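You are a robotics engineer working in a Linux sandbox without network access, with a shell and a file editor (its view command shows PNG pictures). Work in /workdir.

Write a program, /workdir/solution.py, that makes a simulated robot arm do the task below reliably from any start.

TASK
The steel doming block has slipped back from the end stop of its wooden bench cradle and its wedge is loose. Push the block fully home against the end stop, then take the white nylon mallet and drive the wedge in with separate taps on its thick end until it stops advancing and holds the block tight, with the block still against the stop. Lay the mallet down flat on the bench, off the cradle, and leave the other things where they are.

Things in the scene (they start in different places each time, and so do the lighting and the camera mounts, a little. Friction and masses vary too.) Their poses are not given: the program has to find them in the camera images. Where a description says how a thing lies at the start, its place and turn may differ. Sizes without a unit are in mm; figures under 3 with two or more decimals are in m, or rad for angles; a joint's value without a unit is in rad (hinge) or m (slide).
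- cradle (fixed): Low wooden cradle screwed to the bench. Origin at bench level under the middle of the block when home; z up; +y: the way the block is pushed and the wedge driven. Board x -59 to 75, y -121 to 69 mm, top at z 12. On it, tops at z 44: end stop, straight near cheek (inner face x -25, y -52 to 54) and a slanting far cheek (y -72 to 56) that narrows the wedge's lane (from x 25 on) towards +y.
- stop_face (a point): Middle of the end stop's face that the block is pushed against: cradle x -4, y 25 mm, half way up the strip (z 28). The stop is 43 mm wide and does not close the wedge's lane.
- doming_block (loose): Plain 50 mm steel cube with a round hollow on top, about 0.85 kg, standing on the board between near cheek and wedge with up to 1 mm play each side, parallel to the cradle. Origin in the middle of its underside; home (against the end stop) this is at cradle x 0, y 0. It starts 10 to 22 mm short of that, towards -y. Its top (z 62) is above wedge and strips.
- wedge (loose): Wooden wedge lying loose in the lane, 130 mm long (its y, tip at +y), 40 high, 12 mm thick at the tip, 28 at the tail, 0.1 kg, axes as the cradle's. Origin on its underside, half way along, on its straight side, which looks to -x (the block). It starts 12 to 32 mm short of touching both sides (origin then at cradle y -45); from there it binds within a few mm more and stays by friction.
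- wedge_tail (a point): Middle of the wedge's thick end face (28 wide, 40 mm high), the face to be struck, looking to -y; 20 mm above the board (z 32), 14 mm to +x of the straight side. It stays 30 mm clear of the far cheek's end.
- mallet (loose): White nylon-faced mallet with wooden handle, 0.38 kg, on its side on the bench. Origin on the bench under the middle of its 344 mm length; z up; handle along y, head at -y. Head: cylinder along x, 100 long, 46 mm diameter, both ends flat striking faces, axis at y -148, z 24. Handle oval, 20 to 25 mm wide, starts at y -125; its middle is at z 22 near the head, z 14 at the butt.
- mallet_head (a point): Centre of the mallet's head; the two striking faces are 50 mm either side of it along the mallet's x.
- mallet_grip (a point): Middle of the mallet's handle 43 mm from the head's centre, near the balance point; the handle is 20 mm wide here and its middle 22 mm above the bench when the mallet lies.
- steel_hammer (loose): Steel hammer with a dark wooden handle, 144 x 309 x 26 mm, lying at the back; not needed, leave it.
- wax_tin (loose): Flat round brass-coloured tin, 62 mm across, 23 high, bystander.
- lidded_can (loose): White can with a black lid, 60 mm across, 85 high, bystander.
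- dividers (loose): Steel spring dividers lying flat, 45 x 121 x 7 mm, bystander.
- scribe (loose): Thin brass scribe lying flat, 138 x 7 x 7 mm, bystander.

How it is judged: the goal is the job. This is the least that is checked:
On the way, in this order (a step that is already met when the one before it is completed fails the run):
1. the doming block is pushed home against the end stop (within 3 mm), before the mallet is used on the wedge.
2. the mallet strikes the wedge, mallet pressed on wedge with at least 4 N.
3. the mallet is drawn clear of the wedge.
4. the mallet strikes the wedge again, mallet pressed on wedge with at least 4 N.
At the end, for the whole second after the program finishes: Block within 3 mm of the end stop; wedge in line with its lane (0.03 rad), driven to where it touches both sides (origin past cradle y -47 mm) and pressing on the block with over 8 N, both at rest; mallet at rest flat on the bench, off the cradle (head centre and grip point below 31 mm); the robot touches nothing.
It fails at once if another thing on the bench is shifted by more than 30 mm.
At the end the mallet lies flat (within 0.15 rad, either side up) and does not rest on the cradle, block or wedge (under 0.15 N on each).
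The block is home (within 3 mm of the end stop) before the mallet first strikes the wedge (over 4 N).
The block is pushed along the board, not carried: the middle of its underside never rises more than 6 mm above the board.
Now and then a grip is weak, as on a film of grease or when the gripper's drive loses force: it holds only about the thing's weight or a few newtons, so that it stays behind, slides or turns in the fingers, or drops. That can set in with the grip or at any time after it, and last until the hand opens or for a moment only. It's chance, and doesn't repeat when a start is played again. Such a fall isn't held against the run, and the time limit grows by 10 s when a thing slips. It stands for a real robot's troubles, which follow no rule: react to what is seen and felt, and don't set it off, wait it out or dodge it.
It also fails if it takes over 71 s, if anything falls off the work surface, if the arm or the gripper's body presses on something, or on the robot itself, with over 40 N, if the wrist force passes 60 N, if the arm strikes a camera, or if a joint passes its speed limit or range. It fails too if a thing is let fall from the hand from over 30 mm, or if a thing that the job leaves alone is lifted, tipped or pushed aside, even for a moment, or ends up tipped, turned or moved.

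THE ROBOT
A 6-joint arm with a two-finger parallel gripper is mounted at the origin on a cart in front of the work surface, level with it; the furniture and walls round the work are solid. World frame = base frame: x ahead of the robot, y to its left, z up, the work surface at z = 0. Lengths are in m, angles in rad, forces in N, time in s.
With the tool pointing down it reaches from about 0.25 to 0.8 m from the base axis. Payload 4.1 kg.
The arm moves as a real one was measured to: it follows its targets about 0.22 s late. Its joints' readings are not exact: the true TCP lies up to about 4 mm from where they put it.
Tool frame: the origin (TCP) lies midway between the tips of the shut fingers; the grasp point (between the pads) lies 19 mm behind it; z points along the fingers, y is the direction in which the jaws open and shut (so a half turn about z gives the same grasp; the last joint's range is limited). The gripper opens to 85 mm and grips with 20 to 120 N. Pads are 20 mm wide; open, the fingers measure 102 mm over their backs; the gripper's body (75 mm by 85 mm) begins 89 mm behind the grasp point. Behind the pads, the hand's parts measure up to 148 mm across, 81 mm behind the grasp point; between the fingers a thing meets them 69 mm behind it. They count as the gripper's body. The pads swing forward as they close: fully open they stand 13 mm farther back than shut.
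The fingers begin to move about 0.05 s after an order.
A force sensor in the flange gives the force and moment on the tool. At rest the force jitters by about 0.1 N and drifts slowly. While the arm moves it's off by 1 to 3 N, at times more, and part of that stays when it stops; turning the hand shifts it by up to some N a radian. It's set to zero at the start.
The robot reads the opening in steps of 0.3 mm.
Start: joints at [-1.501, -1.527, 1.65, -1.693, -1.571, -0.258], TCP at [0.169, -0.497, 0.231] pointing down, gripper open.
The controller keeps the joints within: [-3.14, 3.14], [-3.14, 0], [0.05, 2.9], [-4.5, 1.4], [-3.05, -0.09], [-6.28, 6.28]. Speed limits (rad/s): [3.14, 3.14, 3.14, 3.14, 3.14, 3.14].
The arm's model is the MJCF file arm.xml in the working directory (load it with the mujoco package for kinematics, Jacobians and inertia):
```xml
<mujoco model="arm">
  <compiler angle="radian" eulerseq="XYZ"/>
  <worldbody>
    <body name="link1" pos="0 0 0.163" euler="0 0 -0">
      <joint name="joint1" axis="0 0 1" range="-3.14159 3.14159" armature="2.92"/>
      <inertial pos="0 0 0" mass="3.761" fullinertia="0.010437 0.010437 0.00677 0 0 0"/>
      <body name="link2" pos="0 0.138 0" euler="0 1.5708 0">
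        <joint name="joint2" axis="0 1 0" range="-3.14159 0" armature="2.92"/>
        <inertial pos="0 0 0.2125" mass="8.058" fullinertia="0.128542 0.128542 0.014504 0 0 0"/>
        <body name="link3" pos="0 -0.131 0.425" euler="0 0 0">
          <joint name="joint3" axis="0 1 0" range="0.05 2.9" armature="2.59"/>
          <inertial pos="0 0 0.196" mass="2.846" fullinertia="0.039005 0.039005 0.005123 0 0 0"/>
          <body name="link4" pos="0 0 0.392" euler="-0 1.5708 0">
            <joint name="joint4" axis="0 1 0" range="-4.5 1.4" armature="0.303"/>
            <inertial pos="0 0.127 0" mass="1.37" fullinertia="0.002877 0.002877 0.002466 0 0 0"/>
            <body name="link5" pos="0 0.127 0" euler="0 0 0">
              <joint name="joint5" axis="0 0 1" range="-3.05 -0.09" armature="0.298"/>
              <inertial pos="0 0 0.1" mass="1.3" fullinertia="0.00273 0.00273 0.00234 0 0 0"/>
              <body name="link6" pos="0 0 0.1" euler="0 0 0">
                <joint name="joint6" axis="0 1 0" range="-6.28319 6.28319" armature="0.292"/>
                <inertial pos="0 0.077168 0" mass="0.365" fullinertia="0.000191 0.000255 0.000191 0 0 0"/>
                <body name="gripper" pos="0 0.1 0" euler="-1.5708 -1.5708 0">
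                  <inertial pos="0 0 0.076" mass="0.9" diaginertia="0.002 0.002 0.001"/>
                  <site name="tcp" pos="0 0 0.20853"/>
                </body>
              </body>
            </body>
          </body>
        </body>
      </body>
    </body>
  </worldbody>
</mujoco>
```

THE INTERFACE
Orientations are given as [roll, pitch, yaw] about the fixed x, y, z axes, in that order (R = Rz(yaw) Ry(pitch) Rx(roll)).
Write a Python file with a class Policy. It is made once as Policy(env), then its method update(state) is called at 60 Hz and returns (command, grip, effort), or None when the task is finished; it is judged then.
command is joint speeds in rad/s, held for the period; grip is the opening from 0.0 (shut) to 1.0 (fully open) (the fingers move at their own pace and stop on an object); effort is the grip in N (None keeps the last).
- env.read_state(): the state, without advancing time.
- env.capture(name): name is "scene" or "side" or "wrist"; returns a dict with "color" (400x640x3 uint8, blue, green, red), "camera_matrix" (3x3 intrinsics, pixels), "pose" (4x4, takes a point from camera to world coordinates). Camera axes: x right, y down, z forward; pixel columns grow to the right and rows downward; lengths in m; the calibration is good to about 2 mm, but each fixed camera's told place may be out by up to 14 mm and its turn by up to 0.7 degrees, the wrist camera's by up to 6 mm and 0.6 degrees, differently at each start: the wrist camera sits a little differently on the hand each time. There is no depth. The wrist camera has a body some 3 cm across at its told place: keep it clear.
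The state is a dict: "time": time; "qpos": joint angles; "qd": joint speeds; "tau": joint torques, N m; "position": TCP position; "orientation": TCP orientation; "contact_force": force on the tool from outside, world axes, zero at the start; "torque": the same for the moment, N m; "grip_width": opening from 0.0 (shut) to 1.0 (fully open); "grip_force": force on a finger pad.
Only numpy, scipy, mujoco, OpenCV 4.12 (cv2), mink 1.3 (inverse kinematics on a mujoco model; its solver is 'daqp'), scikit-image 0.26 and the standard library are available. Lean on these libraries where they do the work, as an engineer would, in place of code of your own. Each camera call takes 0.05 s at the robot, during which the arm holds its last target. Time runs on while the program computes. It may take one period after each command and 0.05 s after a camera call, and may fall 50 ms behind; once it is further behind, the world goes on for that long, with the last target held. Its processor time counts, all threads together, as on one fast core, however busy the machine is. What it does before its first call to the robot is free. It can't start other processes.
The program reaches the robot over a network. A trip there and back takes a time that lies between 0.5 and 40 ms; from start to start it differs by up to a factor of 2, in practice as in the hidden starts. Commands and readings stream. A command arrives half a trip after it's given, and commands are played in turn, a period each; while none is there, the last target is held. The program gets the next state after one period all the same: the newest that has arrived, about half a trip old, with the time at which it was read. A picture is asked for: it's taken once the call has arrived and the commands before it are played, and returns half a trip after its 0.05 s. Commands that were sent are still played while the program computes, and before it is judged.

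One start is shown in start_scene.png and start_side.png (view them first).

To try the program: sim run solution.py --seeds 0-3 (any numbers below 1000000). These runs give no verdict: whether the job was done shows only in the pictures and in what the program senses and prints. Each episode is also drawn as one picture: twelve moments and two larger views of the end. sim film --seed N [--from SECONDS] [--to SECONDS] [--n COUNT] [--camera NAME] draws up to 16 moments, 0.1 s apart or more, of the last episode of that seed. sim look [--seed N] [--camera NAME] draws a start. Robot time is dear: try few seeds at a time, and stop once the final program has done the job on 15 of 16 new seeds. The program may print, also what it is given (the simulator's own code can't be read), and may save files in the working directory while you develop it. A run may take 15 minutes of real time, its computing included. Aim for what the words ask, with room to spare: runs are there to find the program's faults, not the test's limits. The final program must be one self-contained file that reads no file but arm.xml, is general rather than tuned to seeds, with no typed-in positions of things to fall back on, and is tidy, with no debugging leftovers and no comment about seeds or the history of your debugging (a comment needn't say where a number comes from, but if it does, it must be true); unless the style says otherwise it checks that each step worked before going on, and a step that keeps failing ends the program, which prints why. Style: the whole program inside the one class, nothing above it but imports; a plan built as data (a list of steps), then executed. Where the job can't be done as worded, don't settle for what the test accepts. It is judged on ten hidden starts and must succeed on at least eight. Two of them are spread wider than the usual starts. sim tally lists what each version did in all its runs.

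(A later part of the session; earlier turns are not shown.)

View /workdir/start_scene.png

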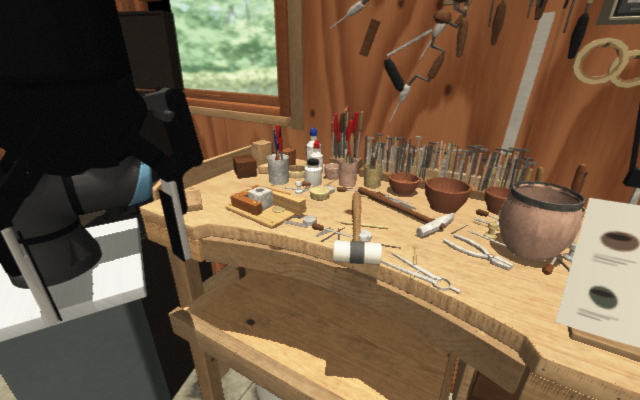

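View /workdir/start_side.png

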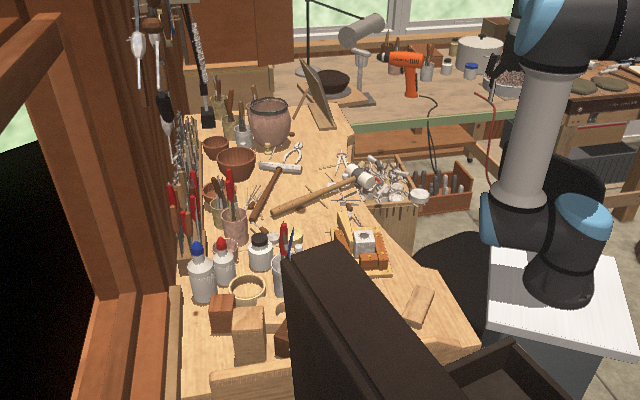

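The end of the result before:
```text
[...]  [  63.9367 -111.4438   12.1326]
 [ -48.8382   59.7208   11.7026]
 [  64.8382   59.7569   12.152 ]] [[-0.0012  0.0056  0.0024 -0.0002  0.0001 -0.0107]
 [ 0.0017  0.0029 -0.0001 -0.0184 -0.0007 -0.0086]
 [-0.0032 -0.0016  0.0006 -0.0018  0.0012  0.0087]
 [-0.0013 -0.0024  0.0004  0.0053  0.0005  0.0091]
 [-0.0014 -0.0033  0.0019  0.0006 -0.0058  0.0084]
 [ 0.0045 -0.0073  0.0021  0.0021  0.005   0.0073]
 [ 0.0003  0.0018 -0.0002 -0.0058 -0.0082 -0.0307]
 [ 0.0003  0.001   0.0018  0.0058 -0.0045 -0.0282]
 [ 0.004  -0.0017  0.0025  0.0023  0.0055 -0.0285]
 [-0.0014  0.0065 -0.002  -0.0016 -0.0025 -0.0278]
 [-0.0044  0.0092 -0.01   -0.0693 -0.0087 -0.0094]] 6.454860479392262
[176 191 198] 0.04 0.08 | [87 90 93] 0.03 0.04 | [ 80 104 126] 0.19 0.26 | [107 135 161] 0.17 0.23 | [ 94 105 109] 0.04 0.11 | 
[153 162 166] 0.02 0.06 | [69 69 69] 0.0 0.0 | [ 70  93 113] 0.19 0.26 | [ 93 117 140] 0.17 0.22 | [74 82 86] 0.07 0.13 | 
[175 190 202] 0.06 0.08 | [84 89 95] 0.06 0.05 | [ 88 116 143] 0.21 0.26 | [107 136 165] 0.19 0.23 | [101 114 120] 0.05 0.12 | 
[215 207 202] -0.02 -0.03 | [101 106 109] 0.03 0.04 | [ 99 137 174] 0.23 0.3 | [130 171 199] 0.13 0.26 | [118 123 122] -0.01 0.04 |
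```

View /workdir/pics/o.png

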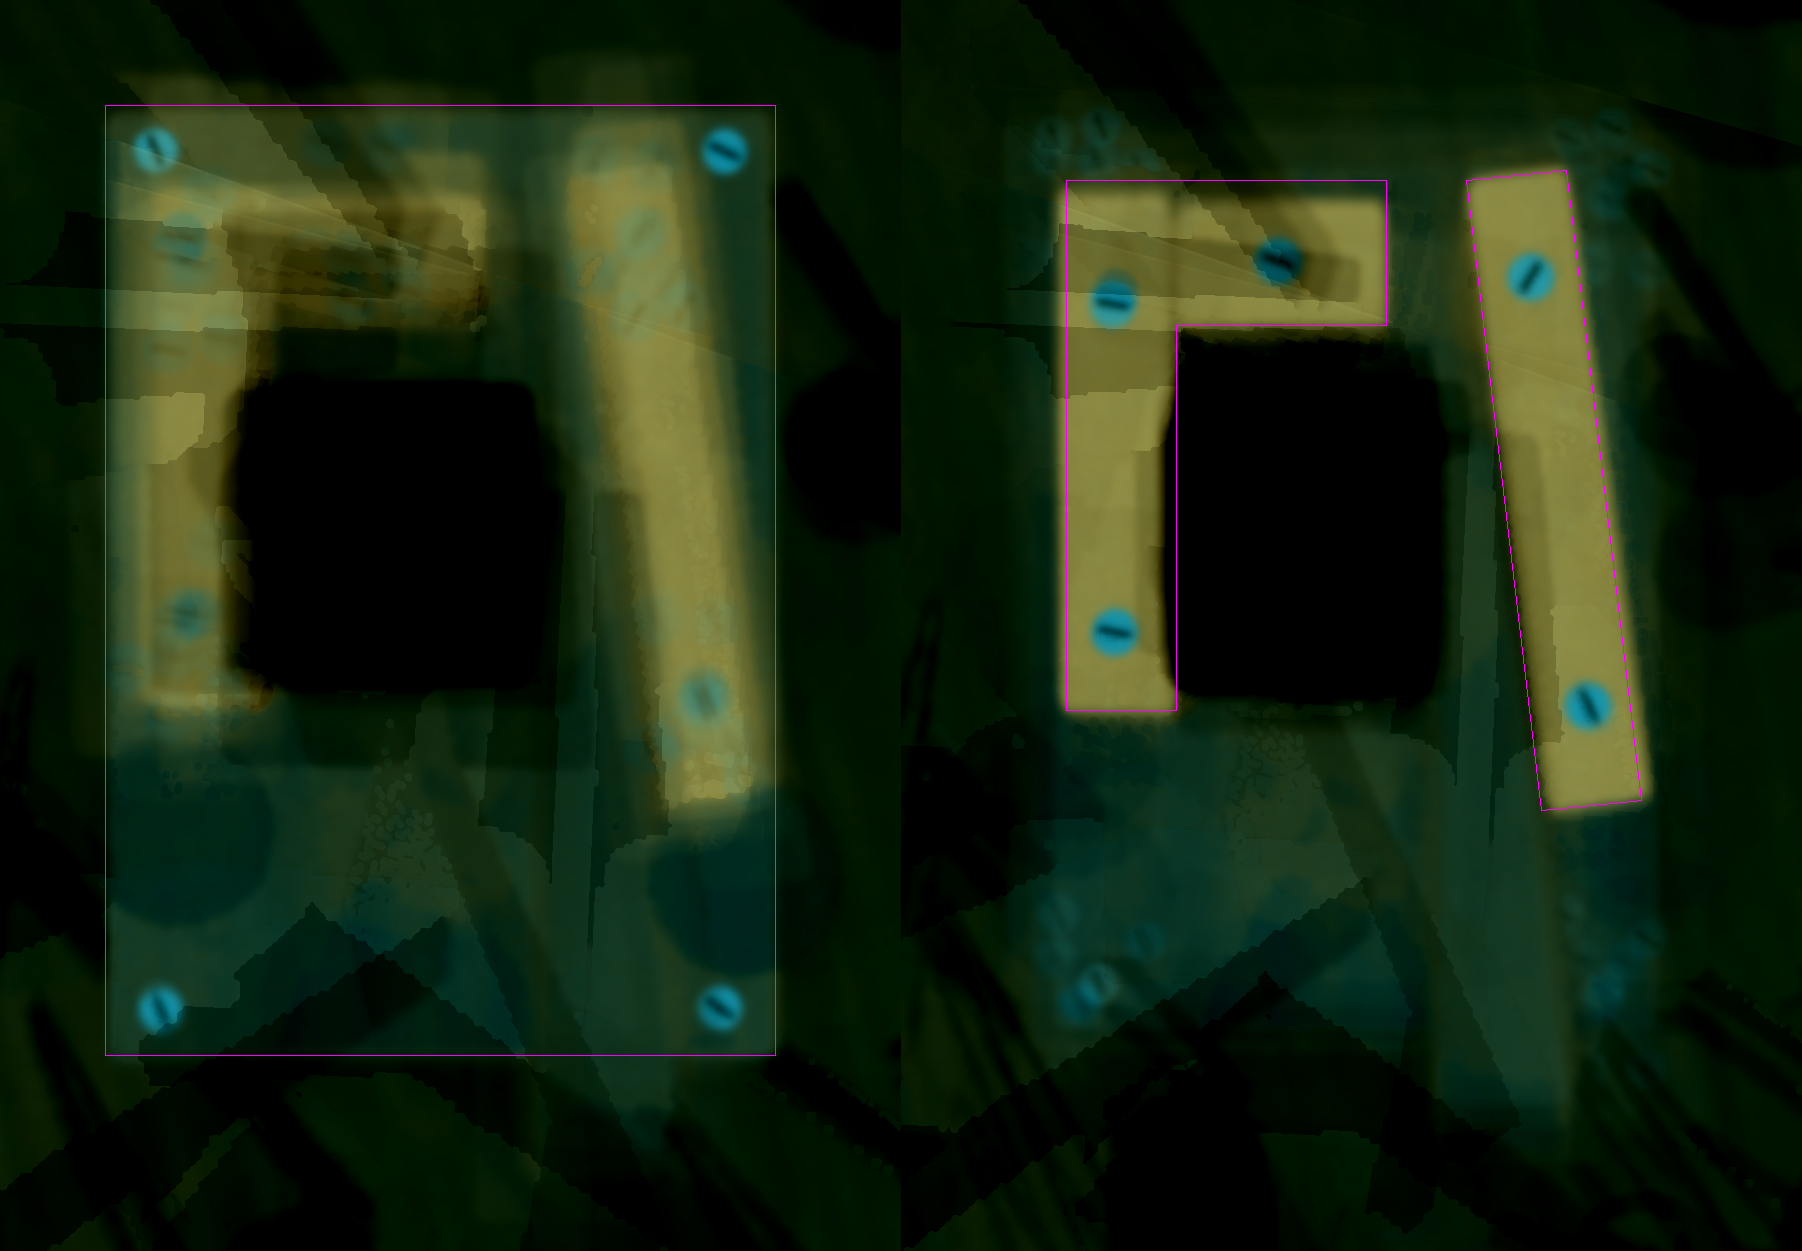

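```bash
cd /workdir; cat > solution.py <<'E'
import cv2
import mink
import mujoco
import numpy as np
from scipy.ndimage import gaussian_filter1d
from scipy.optimize import least_squares
from scipy.spatial.transform import Rotation


class Policy:
    """Push the doming block home, tap its wedge tight with the mallet, put the mallet back.

    The plan is a list of steps. Each action is a generator that yields joint speeds and raises
    Failure when its own check is not met.

    A pose is [x, y, z, roll, pitch, yaw] and a frame is its 4x4 matrix, in m and rad. The hand
    frame is the tool frame turned over about x, so that its z points up. The mallet frame has
    its origin at the centre of the head, y along the head's axis and the handle along -x.
    """

    class Failure(Exception):
        """A step did not do what it should."""

    DT = 1 / 60
    JOINT_SPEED = 2.6
    FULL_OPENING = 0.085
    GRIP_FORCE = 110.0
    TURN_OVER = np.diag([1.0, -1.0, -1.0, 1.0])

    # Hand poses from which the wrist camera covers the part of the bench within reach.
    VIEWPOINTS = ((0.50, -0.22, 0.32, 0, -0.22, 0), (0.38, 0.12, 0.31, 0, -0.25, 0),
                  (0.55, 0.12, 0.32, 0, -0.25, 0), (0.36, -0.10, 0.32, 0, -0.15, 0),
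                  (0.55, -0.32, 0.32, 0, -0.25, 0))

    # Cradle frame. The brass screw heads are the landmarks: five on the strips, four on the board.
    SCREWS = np.array([(-37, -36, 44), (-37, 30, 44), (-4, 38, 44), (57, -51, 44), (46, 35, 44),
                       (-48.5, -111.5, 12), (64.5, -111.5, 12), (-48.5, 59.5, 12), (64.5, 59.5, 12)]) / 1000
    BLOCK_HALF, BLOCK_TOP, WEDGE_TOP = 0.025, 0.062, 0.052
    TAIL_X, TAIL_TOUCHING = 0.039, -0.110
    HOME_TOLERANCE = 0.0015

    PUSH_HEIGHT, PUSH_LEAN, PUSH_FORCE, PAD_HALF = 0.024, 0.10, 16.0, 0.009

    HEAD_HALF, HEAD_RADIUS, HEAD_FILLET, BAND_HALF, HEAD_HEIGHT = 0.050, 0.023, 0.003, 0.0155, 0.024
    # Mallet in the hand frame. The fingertips stay above flat tools that lie beside the handle.
    GRASP = np.array([0.043, 0, 0.013, 0, 0, 0])
    GRASP_OPENING = 0.046
    # Heights of the head's centre: carried over the can, and swung over the wax tin.
    CARRY_HEIGHT, STRIKE_HEIGHT = 0.122, 0.050
    BACKSWING, TAP_FORCE = 0.018, 30.0

    def __init__(self, env):
        cv2.setNumThreads(1)
        self.env = env
        self.arm = mink.Configuration(mujoco.MjModel.from_xml_path("arm.xml"))
        self.ik_task = mink.FrameTask("tcp", "site", position_cost=1.0, orientation_cost=1.0)
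        self.state = env.read_state()
        self.arm.update(self.state["qpos"])
        self.target = self._pose(self._hand())
        self.opening = self.FULL_OPENING

        self.mount_error = np.zeros(6)  # true wrist camera in the frame of the told one
        self.sightings = []             # (told camera frame, screw indices, pixels)
        self.cradle = None              # frame in the world
        self.tail = None                # cradle y of the wedge's tail
        self.mallet = None              # frame in the world, where last known
        self.mallet_place = None        # frame in the world, where it lay at first
        self.held = None                # mallet's frame in the hand

        regrip = [self._let_go, self._pick_up_mallet]
        plan = [
            dict(name="find the cradle and the mallet", action=self._survey, tries=1, remedy=[]),
            dict(name="measure the cradle", action=self._measure_cradle, tries=2, remedy=[]),
            dict(name="push the block home", action=self._push_block, tries=3, remedy=[]),
            dict(name="pick up the mallet", action=self._pick_up_mallet, tries=4, remedy=[self._let_go]),
            dict(name="drive the wedge", action=self._drive_wedge, tries=4, remedy=regrip),
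            dict(name="lay the mallet down", action=self._lay_mallet, tries=3, remedy=regrip),
        ]
        self.commands = self._execute(plan)

    def update(self, state):
        self.state = state
        speeds = next(self.commands, None)
        return None if speeds is None else (speeds, self.opening / self.FULL_OPENING, self.GRIP_FORCE)

    def _execute(self, plan):
        """Do the steps in turn; a step that fails is tried again after its remedy."""
        for step in plan:
            for attempt in range(step["tries"]):
                try:
                    for action in (step["remedy"] if attempt else []) + [step["action"]]:
                        yield from action()
                    break
                except self.Failure as reason:
                    self._say(f"could not {step['name']}: {reason}")
            else:
                self._say(f"giving up: failed to {step['name']}")
                return
        self._say("done")

    def _say(self, text):
        print(f"{self.state['time']:5.1f} s  {text}")

    def _require(self, condition, reason):
        if not condition:
            raise self.Failure(reason)

    # ------------------------------------------------------------------ actions

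    def _survey(self):
        """Look over the bench until both the cradle and the mallet have been seen."""
        for viewpoint in self.VIEWPOINTS:
            yield from self._move(self._frame(viewpoint))
            yield from self._settle(0.003)
            shot = self._shoot()
            if self.mallet is None:
                self.mallet = self._find_mallet(shot)
            if self.cradle is None:
                self.cradle = self._find_cradle(shot)
            if self.mallet is not None and self.cradle is not None:
                return
        raise self.Failure(f"no {'cradle' if self.cradle is None else 'mallet'} in sight")

    def _measure_cradle(self):
        """Measure the cradle and the wedge from close by."""
        yield from self._move(self.cradle @ self._frame([-0.015, -0.040, 0.14, 0, 0, 0]))
        yield from self._settle()
        shot = self._shoot()
        self._calibrate(shot, reach=0.012)
        self.tail = self._find_tail(shot)
        self._say(f"block {-1000 * self._find_block(shot):.1f} mm short of the stop, "
                  f"wedge {1000 * (self.TAIL_TOUCHING - self.tail):.1f} mm short of touching")

    def _push_block(self):
        """Push low on the block with the shut fingertips until the stop is felt; look at the gap."""
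        def tip(y, z):
            return self.cradle @ self._frame([0, y, z, 0, -self.PUSH_LEAN, np.pi / 2])

        home = -self.BLOCK_HALF - self.PAD_HALF
        start = home - 0.034
        self.opening = 0.0
        yield from self._move(tip(start, 0.095))
        yield from self._settle()
        self._calibrate(self._shoot(), reach=0.012)
        yield from self._move(tip(start, self.PUSH_HEIGHT))
        yield from self._settle()
        resisted = self._guard(-self.cradle[:3, 1], self.PUSH_FORCE)
        stopped = yield from self._creep(tip(home - 0.005, self.PUSH_HEIGHT), 0.03, resisted)
        if not stopped:
            stopped = yield from self._creep(tip(home + 0.010, self.PUSH_HEIGHT), 0.005, resisted)
        yield from self._move(tip(start + 0.015, self.PUSH_HEIGHT + 0.004))
        yield from self._move(tip(start + 0.010, 0.11))
        yield from self._settle()
        shot = self._shoot()
        self._calibrate(shot, reach=0.004)
        gap = -self._find_block(shot)
        self._require(stopped, "the end stop was not felt")
        self._require(gap < self.HOME_TOLERANCE, f"it is still {1000 * gap:.1f} mm short")
        self._say(f"block home, gap {1000 * gap:.1f} mm")

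    def _pick_up_mallet(self):
        """Grip the handle at its balance point, with the head under the camera, and lift."""
        yield from self._look_at_mallet()
        if self.mallet_place is None:
            self.mallet_place = self.mallet
        self.held = self._frame(self.GRASP)
        grasp = self._hand_for(self.mallet)
        self.opening = self.GRASP_OPENING
        yield from self._move(self._raised(grasp, 0.045))
        yield from self._move(grasp)
        yield from self._settle()
        yield from self._fingers(0.0)
        self._check_hold()
        yield from self._move(self._raised(grasp, 0.025))
        yield from self._settle(0.003)
        self._check_hold()

    def _drive_wedge(self):
        """Tap the wedge's tail, a little deeper each time, until firm taps no longer move it."""
        def face_at(y, z=self.STRIKE_HEIGHT):
            return self.cradle @ self._frame([self.TAIL_X, y - self.HEAD_HALF, z, 0, 0, 0])

        yield from self._carry(face_at(self.tail - self.BACKSWING))
        yield from self._settle(0.002)
        self._check_hold()
        depth, peak, firm = self.tail, 0.0, []
        for _ in range(24):
            slack = self.TAIL_TOUCHING - 0.001 - depth
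            if peak < 4.0:
                depth += np.clip(slack, 0.001, 0.008)
            else:
                depth += np.clip((self.TAP_FORCE - peak) / 25000, -0.001, 0.001)
            peak, reached = yield from self._tap(face_at(depth), face_at(depth - self.BACKSWING))
            self._check_hold()
            self.tail = max(self.tail, reached)
            self._say(f"tap {1000*depth:.2f} {1000*reached:.2f} {peak:.1f}")
            if peak > 0.8 * self.TAP_FORCE:
                firm.append(reached)
            if len(firm) >= 3 and firm[-1] - firm[-3] < 0.0003:
                return
        raise self.Failure("it does not become tight")

    def _lay_mallet(self):
        """Put the mallet back where it lay, a place known to be free, and see that it lies flat."""
        yield from self._carry(self._raised(self.mallet_place, 0.006))
        yield from self._settle()
        yield from self._creep(self._hand_for(self._raised(self.mallet_place, -0.001)), 0.008,
                               self._guard([0, 0, 1], 4.0))
        yield from self._let_go()
        yield from self._look_at_mallet()

    def _let_go(self):
        self.mallet = self._hand() @ self.held
        yield from self._fingers(self.GRASP_OPENING)
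        yield from self._move(self._raised(self._frame(self.target), 0.07))

    def _look_at_mallet(self):
        self.opening = self.FULL_OPENING
        yield from self._move(self.mallet @ self._frame([-0.045, 0, 0.085, 0, 0, 0]))
        yield from self._settle()
        mallet = self._find_mallet(self._shoot())
        self._require(mallet is not None, "the mallet is not in sight")
        self.mallet = mallet

    def _carry(self, goal):
        """Take the held mallet up, over everything on the bench, and down to the goal frame."""
        for place in (self._frame(self.target) @ self.held, goal):
            yield from self._move(self._hand_for(self._raised(place, self.CARRY_HEIGHT - place[2, 3])))
        yield from self._move(self._hand_for(goal))

    def _tap(self, strike, rest):
        """One stroke of the mallet there and back; returns its peak force and the face's furthest y."""
        axis, bias = self.cradle[:3, 1], self.state["contact_force"]
        peak, reached = 0.0, -np.inf
        for stroke in (self._move(self._hand_for(strike), 0.35), self._wait(0.15),
                       self._move(self._hand_for(rest), 0.3), self._wait(0.15)):
            for speeds in stroke:
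                yield speeds
                face = np.linalg.solve(self.cradle, self._hand() @ self.held @ [0, self.HEAD_HALF, 0, 1])
                peak = max(peak, (bias - self.state["contact_force"]) @ axis)
                reached = max(reached, face[1])
        return peak, reached

    def _check_hold(self):
        """Measure the mallet in the hand and make sure that it has not slipped."""
        shot = self._shoot()
        hand = shot["told"] @ np.linalg.inv(self.told_mount)
        seen, quality = self._fit_head(shot, hand @ self.held, tilt=0.1)
        held = np.linalg.inv(hand) @ seen
        self._say(f"held {np.round(1000*self._pose(held),1)} {quality:.2f} {self.state['grip_width']*85:.1f} {self.state['grip_force']:.0f}")
        self._require(quality > 0.6, "it slipped")

    # ------------------------------------------------------------------ motion

    def _servo(self, pose):
        """Joint speeds that take the arm's target to the hand pose within one period."""
        self.target = pose
        self.ik_task.set_target(mink.SE3.from_matrix(self._frame(pose) @ self.TURN_OVER))
        speeds = mink.solve_ik(self.arm, [self.ik_task], self.DT, "daqp", damping=1e-6)
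        speeds /= max(1.0, np.abs(speeds).max() / self.JOINT_SPEED)
        self.arm.integrate_inplace(speeds, self.DT)
        return speeds

    def _change_to(self, goal):
        """Change of pose from the present target to a hand frame, turning the shorter way."""
        change = self._pose(goal) - self.target
        change[5] = (change[5] + np.pi) % (2 * np.pi) - np.pi
        if abs(self.arm.q[5] - change[5]) > 5.4:
            change[5] -= np.copysign(2 * np.pi, change[5])
        return change

    def _move(self, goal, duration=None):
        """Smooth straight move of the hand."""
        start, change = self.target, self._change_to(goal)
        if duration is None:
            distance, turn = np.linalg.norm(change[:3]), np.linalg.norm(change[3:])
            duration = max(0.25, 2.1 * np.sqrt(distance), 0.9 * np.sqrt(turn), 0.72 * turn)
        for phase in np.linspace(0, np.pi, round(duration / self.DT) + 1)[1:]:
            yield self._servo(start + change * (1 - np.cos(phase)) / 2)

    def _creep(self, goal, speed, touched):
        """Move at a steady speed; on contact take back the target's lead over the arm and return True."""
        start, change = self.target, self._change_to(goal)
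        length = np.linalg.norm(change[:3])
        for travelled in np.arange(0, length, speed * self.DT):
            yield self._servo(start + change * travelled / length)
            if touched():
                lead = (self.target[:3] - self.state["position"]) @ change[:3] / length
                yield self._servo(self.target - change * lead / length)
                return True
        return False

    def _guard(self, direction, limit):
        """A test of whether the force on the tool along a direction has grown by the limit."""
        bias = self.state["contact_force"]
        return lambda: (self.state["contact_force"] - bias) @ direction > limit

    def _wait(self, duration):
        for _ in range(round(duration / self.DT)):
            yield self._servo(self.target)

    def _settle(self, tolerance=0.001):
        """Wait, for a second at most, until the arm has caught up with its target."""
        for speeds in self._wait(1.0):
            yield speeds
            if (np.linalg.norm(self.state["position"] - self.target[:3]) < tolerance
                    and np.abs(self.state["qpos"] - self.arm.q).max() < 5 * tolerance):
                return

    def _fingers(self, opening):
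        """Order an opening and wait until the fingers have stopped."""
        self.opening = opening
        yield from self._wait(0.15)
        for _ in range(12):
            before = self.state["grip_width"]
            yield from self._wait(0.1)
            if abs(self.state["grip_width"] - before) < 0.005:
                return

    # ------------------------------------------------------------------ frames

    @staticmethod
    def _frame(pose):
        frame = np.eye(4)
        frame[:3, :3] = Rotation.from_euler("xyz", pose[3:]).as_matrix()
        frame[:3, 3] = pose[:3]
        return frame

    @staticmethod
    def _pose(frame):
        return np.r_[frame[:3, 3], Rotation.from_matrix(frame[:3, :3]).as_euler("xyz")]

    def _raised(self, frame, height):
        return self._frame([0, 0, height, 0, 0, 0]) @ frame

    def _hand(self):
        return self._frame(np.r_[self.state["position"], self.state["orientation"]]) @ self.TURN_OVER

    def _hand_for(self, mallet):
        return mallet @ np.linalg.inv(self.held)

    # ------------------------------------------------------------------ vision

    def _shoot(self):
        """A wrist picture as log brightness and log colour ratios, which shadows hardly change."""
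        picture = self.env.capture("wrist")
        blue, green, red = cv2.split(np.log(cv2.GaussianBlur(np.float32(picture["color"]), (0, 0), 0.7) + 4))
        return dict(told=np.array(picture["pose"]), lens=np.array(picture["camera_matrix"]),
                    bright=green, red=red - green, yellow=green - blue, warm=red - blue)

    def _in_camera(self, shot, frame):
        return np.linalg.solve(shot["told"] @ self._frame(self.mount_error), frame)

    @staticmethod
    def _project(lens, in_camera, points):
        rays = (points @ in_camera[:3, :3].T + in_camera[:3, 3]) @ lens.T
        return rays[..., :2] / rays[..., 2:]

    def _plan_view(self, shot, image, frame, centre, half, cell):
        """An image resampled on a level patch of a frame: columns along its x, rows along its y."""
        count = np.round(np.broadcast_to(half, 2) / cell).astype(int)
        corner = np.array(centre[:2]) - count * cell
        patch = [[cell, 0, corner[0]], [0, cell, corner[1]], [0, 0, centre[2]], [0, 0, 1]]
        homography = shot["lens"] @ self._in_camera(shot, frame)[:3] @ patch
        return cv2.warpPerspective(image, homography, tuple(2 * count + 1),
                                   flags=cv2.INTER_LINEAR | cv2.WARP_INVERSE_MAP)

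    @staticmethod
    def _grey(shot):
        """1 where the picture is colourless but not black, 0 on wood."""
        return np.clip((0.32 - shot["warm"]) / 0.1, 0, 1) * (shot["bright"] > 3.3)

    def _search(self, shot, images, height, headings, score):
        """For each heading the level frame in view that scores most; the best come first.

        score is given a function that averages the images over a box (x0, x1, y0, y1, in mm)."""
        cell, camera = 0.004, shot["told"]
        distance = (height - camera[2, 3]) / camera[2, 2]
        middle, count = camera[:3, 3] + distance * camera[:3, 2], int(0.9 * distance / cell)
        stack, found = cv2.merge(images), []
        for heading in headings:
            frame = self._frame([*middle, 0, 0, heading])
            view = self._plan_view(shot, stack, frame, (0, 0, 0), (count + 25) * cell, cell)
            sums = cv2.integral(view, sdepth=cv2.CV_32F)

            def box(*sides, sums=sums):
                x0, x1, y0, y1 = (round(25.5 + side / 1000 / cell) for side in sides)
                part = [sums[y:y + 2 * count + 1, x:x + 2 * count + 1] for y in (y0, y1) for x in (x0, x1)]
                return cv2.split((part[0] - part[1] - part[2] + part[3]) / ((x1 - x0) * (y1 - y0)))

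            _, best, _, place = cv2.minMaxLoc(score(box))
            found.append((best, frame @ self._frame([*(np.array(place) - count) * cell, 0, 0, 0, 0])))
        return [frame for _, frame in sorted(found, key=lambda item: -item[0])]

    def _find_cradle(self, shot):
        """The cradle's frame from its orange strips round the grey block, if its screws confirm it."""
        def score(box):
            strips = [(-46, -26, -50, 50), (-26, 14, 26, 50), (46, 66, -70, -10), (38, 58, -10, 54)]
            beside = [(-66, -54, -50, 50), (-46, 54, 62, 74), (70, 82, -50, 54), (-46, 22, -78, -62)]
            return (sum(box(*strip)[0] for strip in strips) + box(-18, 18, -22, 2)[1]
                    - 0.5 * sum(box(*margin)[0] for margin in beside))

        orange = np.clip((shot["red"] - 0.26) / 0.06, 0, 1)
        best = self._search(shot, [orange, self._grey(shot)], 0.044, np.arange(-1.2, 1.5, 0.05), score)[0]
        cradle = self._raised(best, -0.044)
        return cradle if len(self._find_screws(shot, cradle, range(5), 0.008)[0]) >= 4 else None

    def _find_screws(self, shot, cradle, which, reach):
        """Cradle points and pixels of the screw heads seen within reach of where they should be."""
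        cell, brass = 0.0004, shot["yellow"] - 0.5 * shot["red"]
        disc = np.float32(np.clip(5 - 1000 * cell * np.hypot(*np.mgrid[-20:21, -20:21]), 0, 1))
        slot = cv2.getStructuringElement(cv2.MORPH_ELLIPSE, (7, 7))
        points, pixels = [], []
        for screw in self.SCREWS[which]:
            view = self._plan_view(shot, brass, cradle, screw, reach + 20 * cell, cell)
            match = cv2.matchTemplate(cv2.morphologyEx(view, cv2.MORPH_CLOSE, slot), disc, cv2.TM_CCOEFF_NORMED)
            _, best, _, place = cv2.minMaxLoc(match)
            if best > 0.88:
                seen = screw + np.r_[(np.array(place) - len(match) // 2) * cell, 0]
                points.append(screw)
                pixels.append(self._project(shot["lens"], self._in_camera(shot, cradle), seen))
        return np.array(points), np.array(pixels)

    def _calibrate(self, shot, reach):
        """Fit the cradle's frame and the camera's mounting error to the screws in all close views."""
        def misfit(values, sightings):
            cradle, mount = self._frame(values[:6]), self._frame(values[6:])
            errors = [(self._project(shot["lens"], np.linalg.solve(told @ mount, cradle), points) - pixels).ravel()
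                      for told, points, pixels in sightings]
            return np.r_[np.concatenate(errors) / 0.5, values[2:5] / [0.002, 0.004, 0.004],
                         values[6:9] / 0.004, values[9:] / 0.007]

        for which, window in ((range(5), reach), (range(9), 0.0028)):
            points, pixels = self._find_screws(shot, self.cradle, which, window)
            self._require(len(points) >= 3, "too few of the cradle's screws are in sight")
            sightings = self.sightings + [(shot["told"], points, pixels)]
            fit = least_squares(misfit, np.r_[self._pose(self.cradle), self.mount_error], args=(sightings,),
                                loss="soft_l1", x_scale=0.005, ftol=1e-4, max_nfev=25)
            self.cradle, self.mount_error = self._frame(fit.x[:6]), fit.x[6:]
        self.sightings = sightings

    def _find_block(self, shot):
        """Cradle y of the block, from the edge of its top that looks to the end stop."""
        cell = 0.00025
        view = self._plan_view(shot, shot["warm"], self.cradle, (0, -0.036, self.BLOCK_TOP), (0.018, 0.018), cell)
        rise = gaussian_filter1d(np.median(view, axis=1), 2, order=1)
        return -0.054 + cell * np.argmin(rise) + self.BLOCK_HALF

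    def _find_tail(self, shot):
        """Cradle y of the wedge's tail, where its warmer wood ends against the bench."""
        cell = 0.00025
        view = self._plan_view(shot, shot["warm"], self.cradle, (0.040, -0.125, self.WEDGE_TOP), (0.010, 0.024), cell)
        rise = np.percentile(gaussian_filter1d(view, 3, axis=0, order=1), 25, axis=1)
        return -0.149 + cell * np.argmax(rise)

    def _find_mallet(self, shot):
        """The lying mallet's frame from its white, dark, white head and its handle, or None."""
        def score(box):
            band, *ends = (box(-18, 18, *span) for span in ((-10, 10), (-46, -22), (22, 46)))
            contrast = sum(np.clip(end[1] - band[1], -0.2, 0.6) for end in ends)
            beside = box(-42, -30, -46, 46)[0] + box(30, 42, -46, 46)[0]
            return 2 * np.minimum(band[0], np.minimum(ends[0][0], ends[1][0])) + contrast - 0.4 * beside

        tried = []
        for guess in self._search(shot, [self._grey(shot), shot["bright"]], 0.032, np.arange(0, np.pi, 0.13), score):
            if len(tried) == 3 or any(np.linalg.norm(guess[:3, 3] - place) < 0.02 for place in tried):
                continue
            tried.append(guess[:3, 3])
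            guess = self._raised(guess, self.HEAD_HEIGHT - 0.032)
            head, quality = self._fit_head(shot, guess, tilt=0.002)
            ways = [head, head @ self._frame([0, 0, 0, 0, 0, np.pi])]
            handle = [self._handle_evidence(shot, way) for way in ways]
            self._say(f"mallet {np.round(1000*self._pose(head),1)} {quality:.2f} {np.round(handle,3)}")
            if quality > 0.6 and max(handle) > 1.5 * min(handle):
                return ways[np.argmax(handle)]
        return None

    def _handle_evidence(self, shot, mallet):
        """How plainly both edges of a wooden handle show where this frame puts them."""
        colours = cv2.merge([shot["bright"], 4 * shot["warm"]])
        view = self._plan_view(shot, colours, mallet, (-0.085, 0, -0.003), (0.055, 0.016), 0.001)
        edges = np.linalg.norm(gaussian_filter1d(cv2.blur(view, (9, 1)), 1, axis=0, order=1), axis=2)
        wooden = view[12:21, :, 1].min(axis=0) > 4 * 0.3
        return np.mean(np.minimum(np.minimum(edges[3:9].max(axis=0), edges[24:30].max(axis=0)), 0.08) * wooden)

    def _head_outline(self, eye):
        """Points on the head's visible edges as seen from eye, their outward normals, and which
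        of them lie on the dark band's borders, all in the mallet frame."""
        facing = np.arctan2(eye[2], eye[0])
        spread = np.arccos(self.HEAD_RADIUS / np.hypot(eye[0], eye[2]))
        points, normals, on_band = [], [], []

        def add(angle, y, radius, normal=None, band=False, fillet=0.0):
            radial = np.array([np.cos(angle), 0, np.sin(angle)])
            point = radius * radial + [0, y, 0]
            if normal is None:
                normal = radial
            else:
                normal = np.cross([-radial[2], 0, radial[0]], point - eye)
                normal *= np.sign(normal[1] * y) / np.linalg.norm(normal)
            points.append(point + fillet * normal)
            normals.append(normal)
            on_band.append(band)

        for side in (-1, 1):
            for y in np.linspace(0.020, 0.043, 6):
                add(facing - spread, side * y, self.HEAD_RADIUS)
                add(facing + spread, side * y, self.HEAD_RADIUS)
            rim = self.HEAD_HALF - self.HEAD_FILLET
            behind = np.pi * (side * eye[1] > rim)
            for angle in facing + np.linspace(-0.9, 0.9, 9):
                add(angle, side * self.BAND_HALF, self.HEAD_RADIUS, True, band=True)
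                add(angle + behind, side * rim, self.HEAD_RADIUS - self.HEAD_FILLET, True, fillet=self.HEAD_FILLET)
        return np.array(points), np.array(normals), np.array(on_band)

    def _fit_head(self, shot, guess, tilt):
        """Fit the head's outline to the edges near a guessed frame, which may be rolled by about tilt.
        Returns the frame and the share of the outline that lies on an edge."""
        colours = cv2.merge([shot["bright"], np.minimum(shot["warm"], 0.42)])
        base, shift = self._in_camera(shot, guess), np.zeros(6)
        spread = np.array([0.02, 0.02, 0.001 + 0.1 * tilt, tilt, 0.001, 0.3])
        for reach in (0.008, 0.004, 0.002):
            in_camera = base @ self._frame(shift)
            points, normals, on_band = self._head_outline(np.linalg.inv(in_camera)[:3, 3])
            pixels = self._project(shot["lens"], in_camera, points)
            across = self._project(shot["lens"], in_camera, points + 0.001 * normals) - pixels
            across /= np.linalg.norm(across, axis=1, keepdims=True)
            span = max(3.0, reach * shot["lens"][0, 0] / in_camera[2, 3])
            steps = np.arange(-span, span, 0.25)
            lines = cv2.remap(colours, np.float32(pixels[:, None] + steps[:, None] * across[:, None]), None,
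                              cv2.INTER_LINEAR, borderMode=cv2.BORDER_REPLICATE)
            brighter, warmer = np.moveaxis(gaussian_filter1d(lines, 2, axis=1, order=1, mode="nearest") / 0.25, 2, 0)
            edge = np.where(on_band[:, None], brighter, 2 * warmer + 0.3 * np.abs(brighter))
            seen, strong = pixels + steps[edge.argmax(axis=1), None] * across, edge.max(axis=1) > 0.05

            def misfit(values, points=points, seen=seen, across=across, strong=strong):
                moved = self._project(shot["lens"], base @ self._frame(values), points)
                return np.r_[np.sum((moved - seen) * across, axis=1) * strong, values / spread]

            fit = least_squares(misfit, shift, loss="soft_l1", f_scale=span / 8, x_scale=spread, ftol=1e-3, max_nfev=12)
            shift = fit.x
        return guess @ self._frame(shift), np.mean(strong & (np.abs(fit.fun[:-6]) < 1.5))
E
python - <<'E'
s=open('/workdir/solution.py').read()
s=s.replace('''        self.mount_error = np.zeros(6) ''','''        self.told_mount = np.linalg.solve(self._hand(), env.capture("wrist")["pose"])
        self.mount_error = np.zeros(6) ''')
open('/workdir/solution.py','w').write(s)
E
cat > dev/offline.py <<'E'
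import sys,glob,time,pickle;sys.path.insert(0,'/workdir')
import numpy as np,cv2
from solution import Policy
np.set_printoptions(precision=4,suppress=True,linewidth=170)
class Env:
    def __init__(s,c): s.c=c
    def capture(s,n): return s.c
    def read_state(s): return s.c['state']
def make(c):
    e=Env(c);p=Policy(e)
    def shoot(c): e.c=c;p.state=c['state'];return p._shoot()
    return p,shoot
if __name__=='__main__':
  for f in sorted(glob.glob('data/p1_*')):
    sh,log=pickle.load(open(f,'rb'));p,shoot=make(sh[2]);print(f)
    for c in sh[3:]:
        s=shoot(c);t=time.process_time();m=p._find_mallet(s);t1=time.process_time();cr=p._find_cradle(s);t2=time.process_time()
        print('   M',None if m is None else p._pose(m),'C',None if cr is None else p._pose(cr),round(t1-t,2),round(t2-t1,2))
        if cr is not None:
            if p.cradle is None:p.cradle=cr
            t=time.process_time();p._calibrate(s,.012);print('     cal',p._pose(p.cradle),p.mount_error,len(p.sightings[-1][1]),p._find_block(s),p._find_tail(s),round(time.process_time()-t,2))
E
OMP_NUM_THREADS=1 python dev/offline.py
```

```text
data/p1_190379.pkl
  2.6 s  mallet [ 639.1  -73.6   24.4    0.1    0.  1645.3] 1.00 [0.08  0.013]
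   M [ 0.6391 -0.0736  0.0244  0.0001  0.      1.6453] C None 0.06 0.12
  4.5 s  mallet [ 640.4  -75.    24.4    0.2    0.  1642.8] 0.85 [0.08  0.015]
   M [ 0.6404 -0.075   0.0244  0.0002  0.      1.6428] C None 0.05 0.11
  6.5 s  mallet [348.1 -26.4  24.3   0.   -0.  796. ] 0.38 [0.    0.005]
  6.5 s  mallet [ 277.9  -43.9   23.9    0.     0.  1518.3] 0.15 [0.    0.006]
  6.5 s  mallet [ 207.6  107.3   24.     0.    -0.  2948.7] 0.02 [0.008 0.   ]
   M None C None 0.07 0.07
data/p1_202972.pkl
  2.8 s  mallet [ 656.7  -66.8   24.1    0.    -0.  1528.7] 1.00 [0.079 0.015]
   M [ 0.6567 -0.0668  0.0241  0.     -0.      1.5287] C None 0.06 0.11
  4.7 s  mallet [ 658.3  -67.1   24.4   -0.1    0.  1527.2] 1.00 [0.079 0.011]
   M [ 0.6583 -0.0671  0.0244 -0.0001  0.      1.5272] C [ 0.4197  0.0712 -0.      0.      0.      0.05  ] 0.06 0.12
     cal [0.4208 0.0673 0.0003 0.0017 0.     0.0488] [ 0.      0.      0.0011  0.0006  0.0065 -0.    ] 8 -0.011499999999999996 -0.1315 0.02
  6.3 s  mallet [ 582.3  235.4   23.8    0.    -0.  3053.3] 0.22 [0.    0.007]
  6.3 s  mallet [ 335.   -39.6   24.     0.1    0.  2314.7] 0.17 [0. 0.]
  6.3 s  mallet [ 432.1 -144.3   24.     0.    -0.  2068.2] 0.12 [0.    0.007]
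   M None C None 0.06 0.06
  8.3 s  mallet [303.1   4.5  23.9   0.   -0.  713.9] 0.17 [0.   0.02]
  8.3 s  mallet [ 229.6   -2.5   24.     0.     0.  3132.7] 0.10 [0. 0.]
  8.3 s  mallet [ 273.2  -63.6   24.    -0.     0.  2034.7] 0.05 [0. 0.]
   M None C None 0.07 0.06
 10.1 s  mallet [ 665.4  -71.4   24.6   -0.1    0.  1529.2] 1.00 [0.049 0.01 ]
   M [ 0.6654 -0.0714  0.0246 -0.0001  0.      1.5292] C None 0.04 0.06
 13.2 s  mallet [ 659.3  -61.4   25.1   -0.2   -0.  1531.6] 0.87 [0.079 0.   ]
   M [ 0.6593 -0.0614  0.0251 -0.0002 -0.      1.5316] C None 0.04 0.06
data/p1_206274.pkl
  2.6 s  mallet [ 608.5 -386.3   24.    -0.1   -0.  2205.9] 0.98 [0.016 0.073]
   M [ 0.6085 -0.3863  0.024   0.0001  0.     -0.9357] C [ 0.5184  0.069  -0.      0.      0.      0.25  ] 0.06 0.12
     cal [ 0.5186  0.0719  0.0001 -0.0008 -0.0012  0.2354] [ 0.     -0.      0.0005 -0.005  -0.0012 -0.0001] 7 -0.002749999999999999 -0.12875 0.02
  4.5 s  mallet [267.9 -54.8  24.    0.    0.  748.9] 0.28 [0.    0.003]
  4.5 s  mallet [ 297.5  -49.4   24.     0.1    0.  1147.4] 0.18 [0.    0.005]
  4.5 s  mallet [ 325.5  -82.    24.     0.    -0.  1489.9] 0.12 [0.    0.004]
   M None C [ 0.5173  0.0721 -0.      0.      0.      0.25  ] 0.09 0.12
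     cal [ 0.5165  0.0709  0.0003  0.0001 -0.0018  0.2338] [-0.      0.0001  0.0012 -0.0095 -0.0003  0.0003] 8 -0.016249999999999994 -0.12725 0.02
  6.5 s  mallet [359.4 -29.9  24.1  -0.   -0.  998. ] 0.25 [0.    0.007]
  6.5 s  mallet [ 318.4  -17.3   23.7    0.1    0.  1660.3] 0.25 [0.   0.01]
  6.5 s  mallet [295.5 -45.4  23.9   0.    0.  955.9] 0.27 [0.    0.005]
   M None C [ 0.5257  0.0639 -0.      0.      0.      0.25  ] 0.08 0.07
     cal [ 0.5246  0.0716  0.0005  0.0006 -0.0039  0.2354] [ 0.0004 -0.0051  0.0014 -0.0034 -0.0027 -0.    ] 8 -0.0155 -0.127 0.02
data/p1_213692.pkl
  2.6 s  mallet [ 572.1  -91.7   23.4    0.    -0.  1571.5] 0.87 [0.079 0.028]
   M [ 0.5721 -0.0917  0.0234  0.     -0.      1.5715] C None 0.06 0.13
  4.5 s  mallet [ 570.8  -91.9   23.8   -0.1    0.  1565.4] 0.90 [0.08  0.027]
   M [ 0.5708 -0.0919  0.0238 -0.0001  0.      1.5654] C None 0.06 0.11
  6.5 s  mallet [ 227.6  -14.7   23.8    0.     0.  1092.8] 0.25 [0.    0.005]
  6.5 s  mallet [  223.2   102.3    24.     -0.     -0.  -2736.6] 0.12 [0.016 0.   ]
  6.5 s  mallet [ 211.3  -38.5   24.3   -0.    -0.  1711.4] 0.25 [0. 0.]
   M None C None 0.07 0.07
```

```bash
cd /workdir; sed -i 's/self._find_screws(shot, cradle, range(5), 0.008)/self._find_screws(shot, cradle, range(9), 0.008)/' solution.py
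cat > dev/wrap.txt <<'E'


import pickle
_Base = Policy
class _Env:
    def __init__(s, env): s.e = env; s.shots = []
    def read_state(s): return s.e.read_state()
    def capture(s, n):
        c = s.e.capture(n); s.shots.append(dict(c, state=s.e.read_state(), name=n)); return c
class Policy(_Base):
    def __init__(s, env):
        s.log = []; super().__init__(_Env(env))
    def dump(s):
        pickle.dump((s.env.shots, s.log, dict(cradle=s.cradle, mount=s.mount_error, place=s.mallet_place)), open('/workdir/data/run_SEED.pkl', 'wb'))
    def update(s, st):
        try:
            r = super().update(st)
        except Exception:
            s.dump(); raise
        s.log.append((st, s.target.copy(), s.opening))
        if r is None: s.dump()
        return r
E
cat > dev/go.sh <<'E'
#!/bin/bash
# go.sh seed... : run solution.py with the logging wrapper appended
cd /workdir
for s in "$@"; do (cat solution.py; sed "s/SEED/$s/" dev/wrap.txt; [ -n "$EXTRA" ] && cat $EXTRA) > dev/w_$s.py; done
printf '%s\n' "$@" | xargs -P ${P:-4} -I{} sh -c 'sim run dev/w_{}.py --seeds {} > data/out_{}.txt 2>&1'
for s in "$@"; do cat data/out_$s.txt; rm dev/w_$s.py; done
E
chmod +x dev/go.sh; time dev/go.sh 0
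```

```text
seed 0: ran (37.45 s, 0.33 s of it while the program computed)
  peaks (forces smoothed over 0.04 s; joint_speed as a share of its limit): {'wrist_N': 25.61, 'joint_speed': 0.7}
  printed:
      1.8 s  mallet [ 6.5660e+02 -6.7100e+01  2.4200e+01  1.0000e-01 -0.0000e+00  1.5264e+03] 1.00 [0.079 0.016]
      3.6 s  block 11.7 mm short of the stop, wedge 21.2 mm short of touching
     10.1 s  block home, gap -0.0 mm
     11.7 s  mallet [ 662.1  -66.1   24.2   -0.     0.  1528.9] 1.00 [0.079 0.01 ]
     13.5 s  held [43.9 -0.5 12.2 -9.3  0.   1. ] 0.82 11.8 112
     14.1 s  held [ 43.9  -0.5  12.4 -10.2   0.    2.4] 0.87 11.8 110
     16.7 s  held [44.  -0.5 12.8  0.3 -0.  -1. ] 0.83 11.8 110
     17.7 s  held [43.9 -0.6 12.9 -6.3 -0.   0.1] 0.78 11.8 110
     17.7 s  tap -123.25 -125.01 2.4
     18.7 s  held [43.9 -0.6 12.7 -3.1 -0.   0.6] 0.85 11.8 110
     18.7 s  tap -115.25 -117.00 1.3
     19.7 s  held [44.  -0.5 12.8 -0.4 -0.  -1.4] 0.80 11.8 110
     19.7 s  tap -111.00 -112.67 2.0
     20.7 s  held [43.9 -0.5 12.8 -8.8 -0.   0.6] 0.78 11.8 110
     20.7 s  tap -110.00 -111.46 2.8
     21.7 s  held [43.9 -0.6 12.8 -2.8 -0.  -0.3] 0.83 11.8 110
     21.7 s  tap -109.00 -110.46 1.1
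     22.7 s  held [ 43.9  -0.6  12.8 -13.4   0.    1.8] 0.70 11.8 110
     22.7 s  tap -108.00 -109.92 6.2
     23.7 s  held [ 43.9  -0.5  12.8 -10.4   0.    1.7] 0.75 11.8 111
     23.7 s  tap -107.05 -109.54 10.5
     24.7 s  held [ 43.9  -0.6  12.9 -14.6   0.    2.3] 0.75 11.8 111
     24.7 s  tap -106.27 -109.23 15.4
     25.7 s  held [43.9 -0.6 12.9 -8.4  0.   0.4] 0.80 11.8 111
     25.7 s  tap -105.68 -108.99 18.7
     26.7 s  held [43.9 -0.5 12.9 -0.5  0.  -1.4] 0.82 11.8 111
     26.7 s  tap -105.23 -108.81 21.0
     27.7 s  held [ 43.9  -0.6  13.  -12.8   0.    0.8] 0.77 11.8 111
     27.7 s  tap -104.87 -108.66 22.7
     28.7 s  held [ 43.9  -0.6  13.  -14.5   0.    1.3] 0.77 11.8 111
     28.7 s  tap -104.58 -108.54 24.0
     29.7 s  held [43.9 -0.5 12.8 -8.9 -0.   0.5] 0.77 11.8 111
     29.7 s  tap -104.34 -108.44 25.8
     30.7 s  held [ 44.   -0.6  13.  -11.9   0.    0.5] 0.72 11.8 111
     30.7 s  tap -104.17 -108.37 25.8
     36.0 s  mallet [ 6.6230e+02 -6.5900e+01  2.4200e+01 -1.0000e-01  0.0000e+00  1.5306e+03] 1.00 [0.078 0.009]
     36.0 s  done
seed 0 drawn, picture: /workdir/pics/film_6_0.png
1 run

real	0m53.681s
user	0m0.045s
sys	0m0.000s
```

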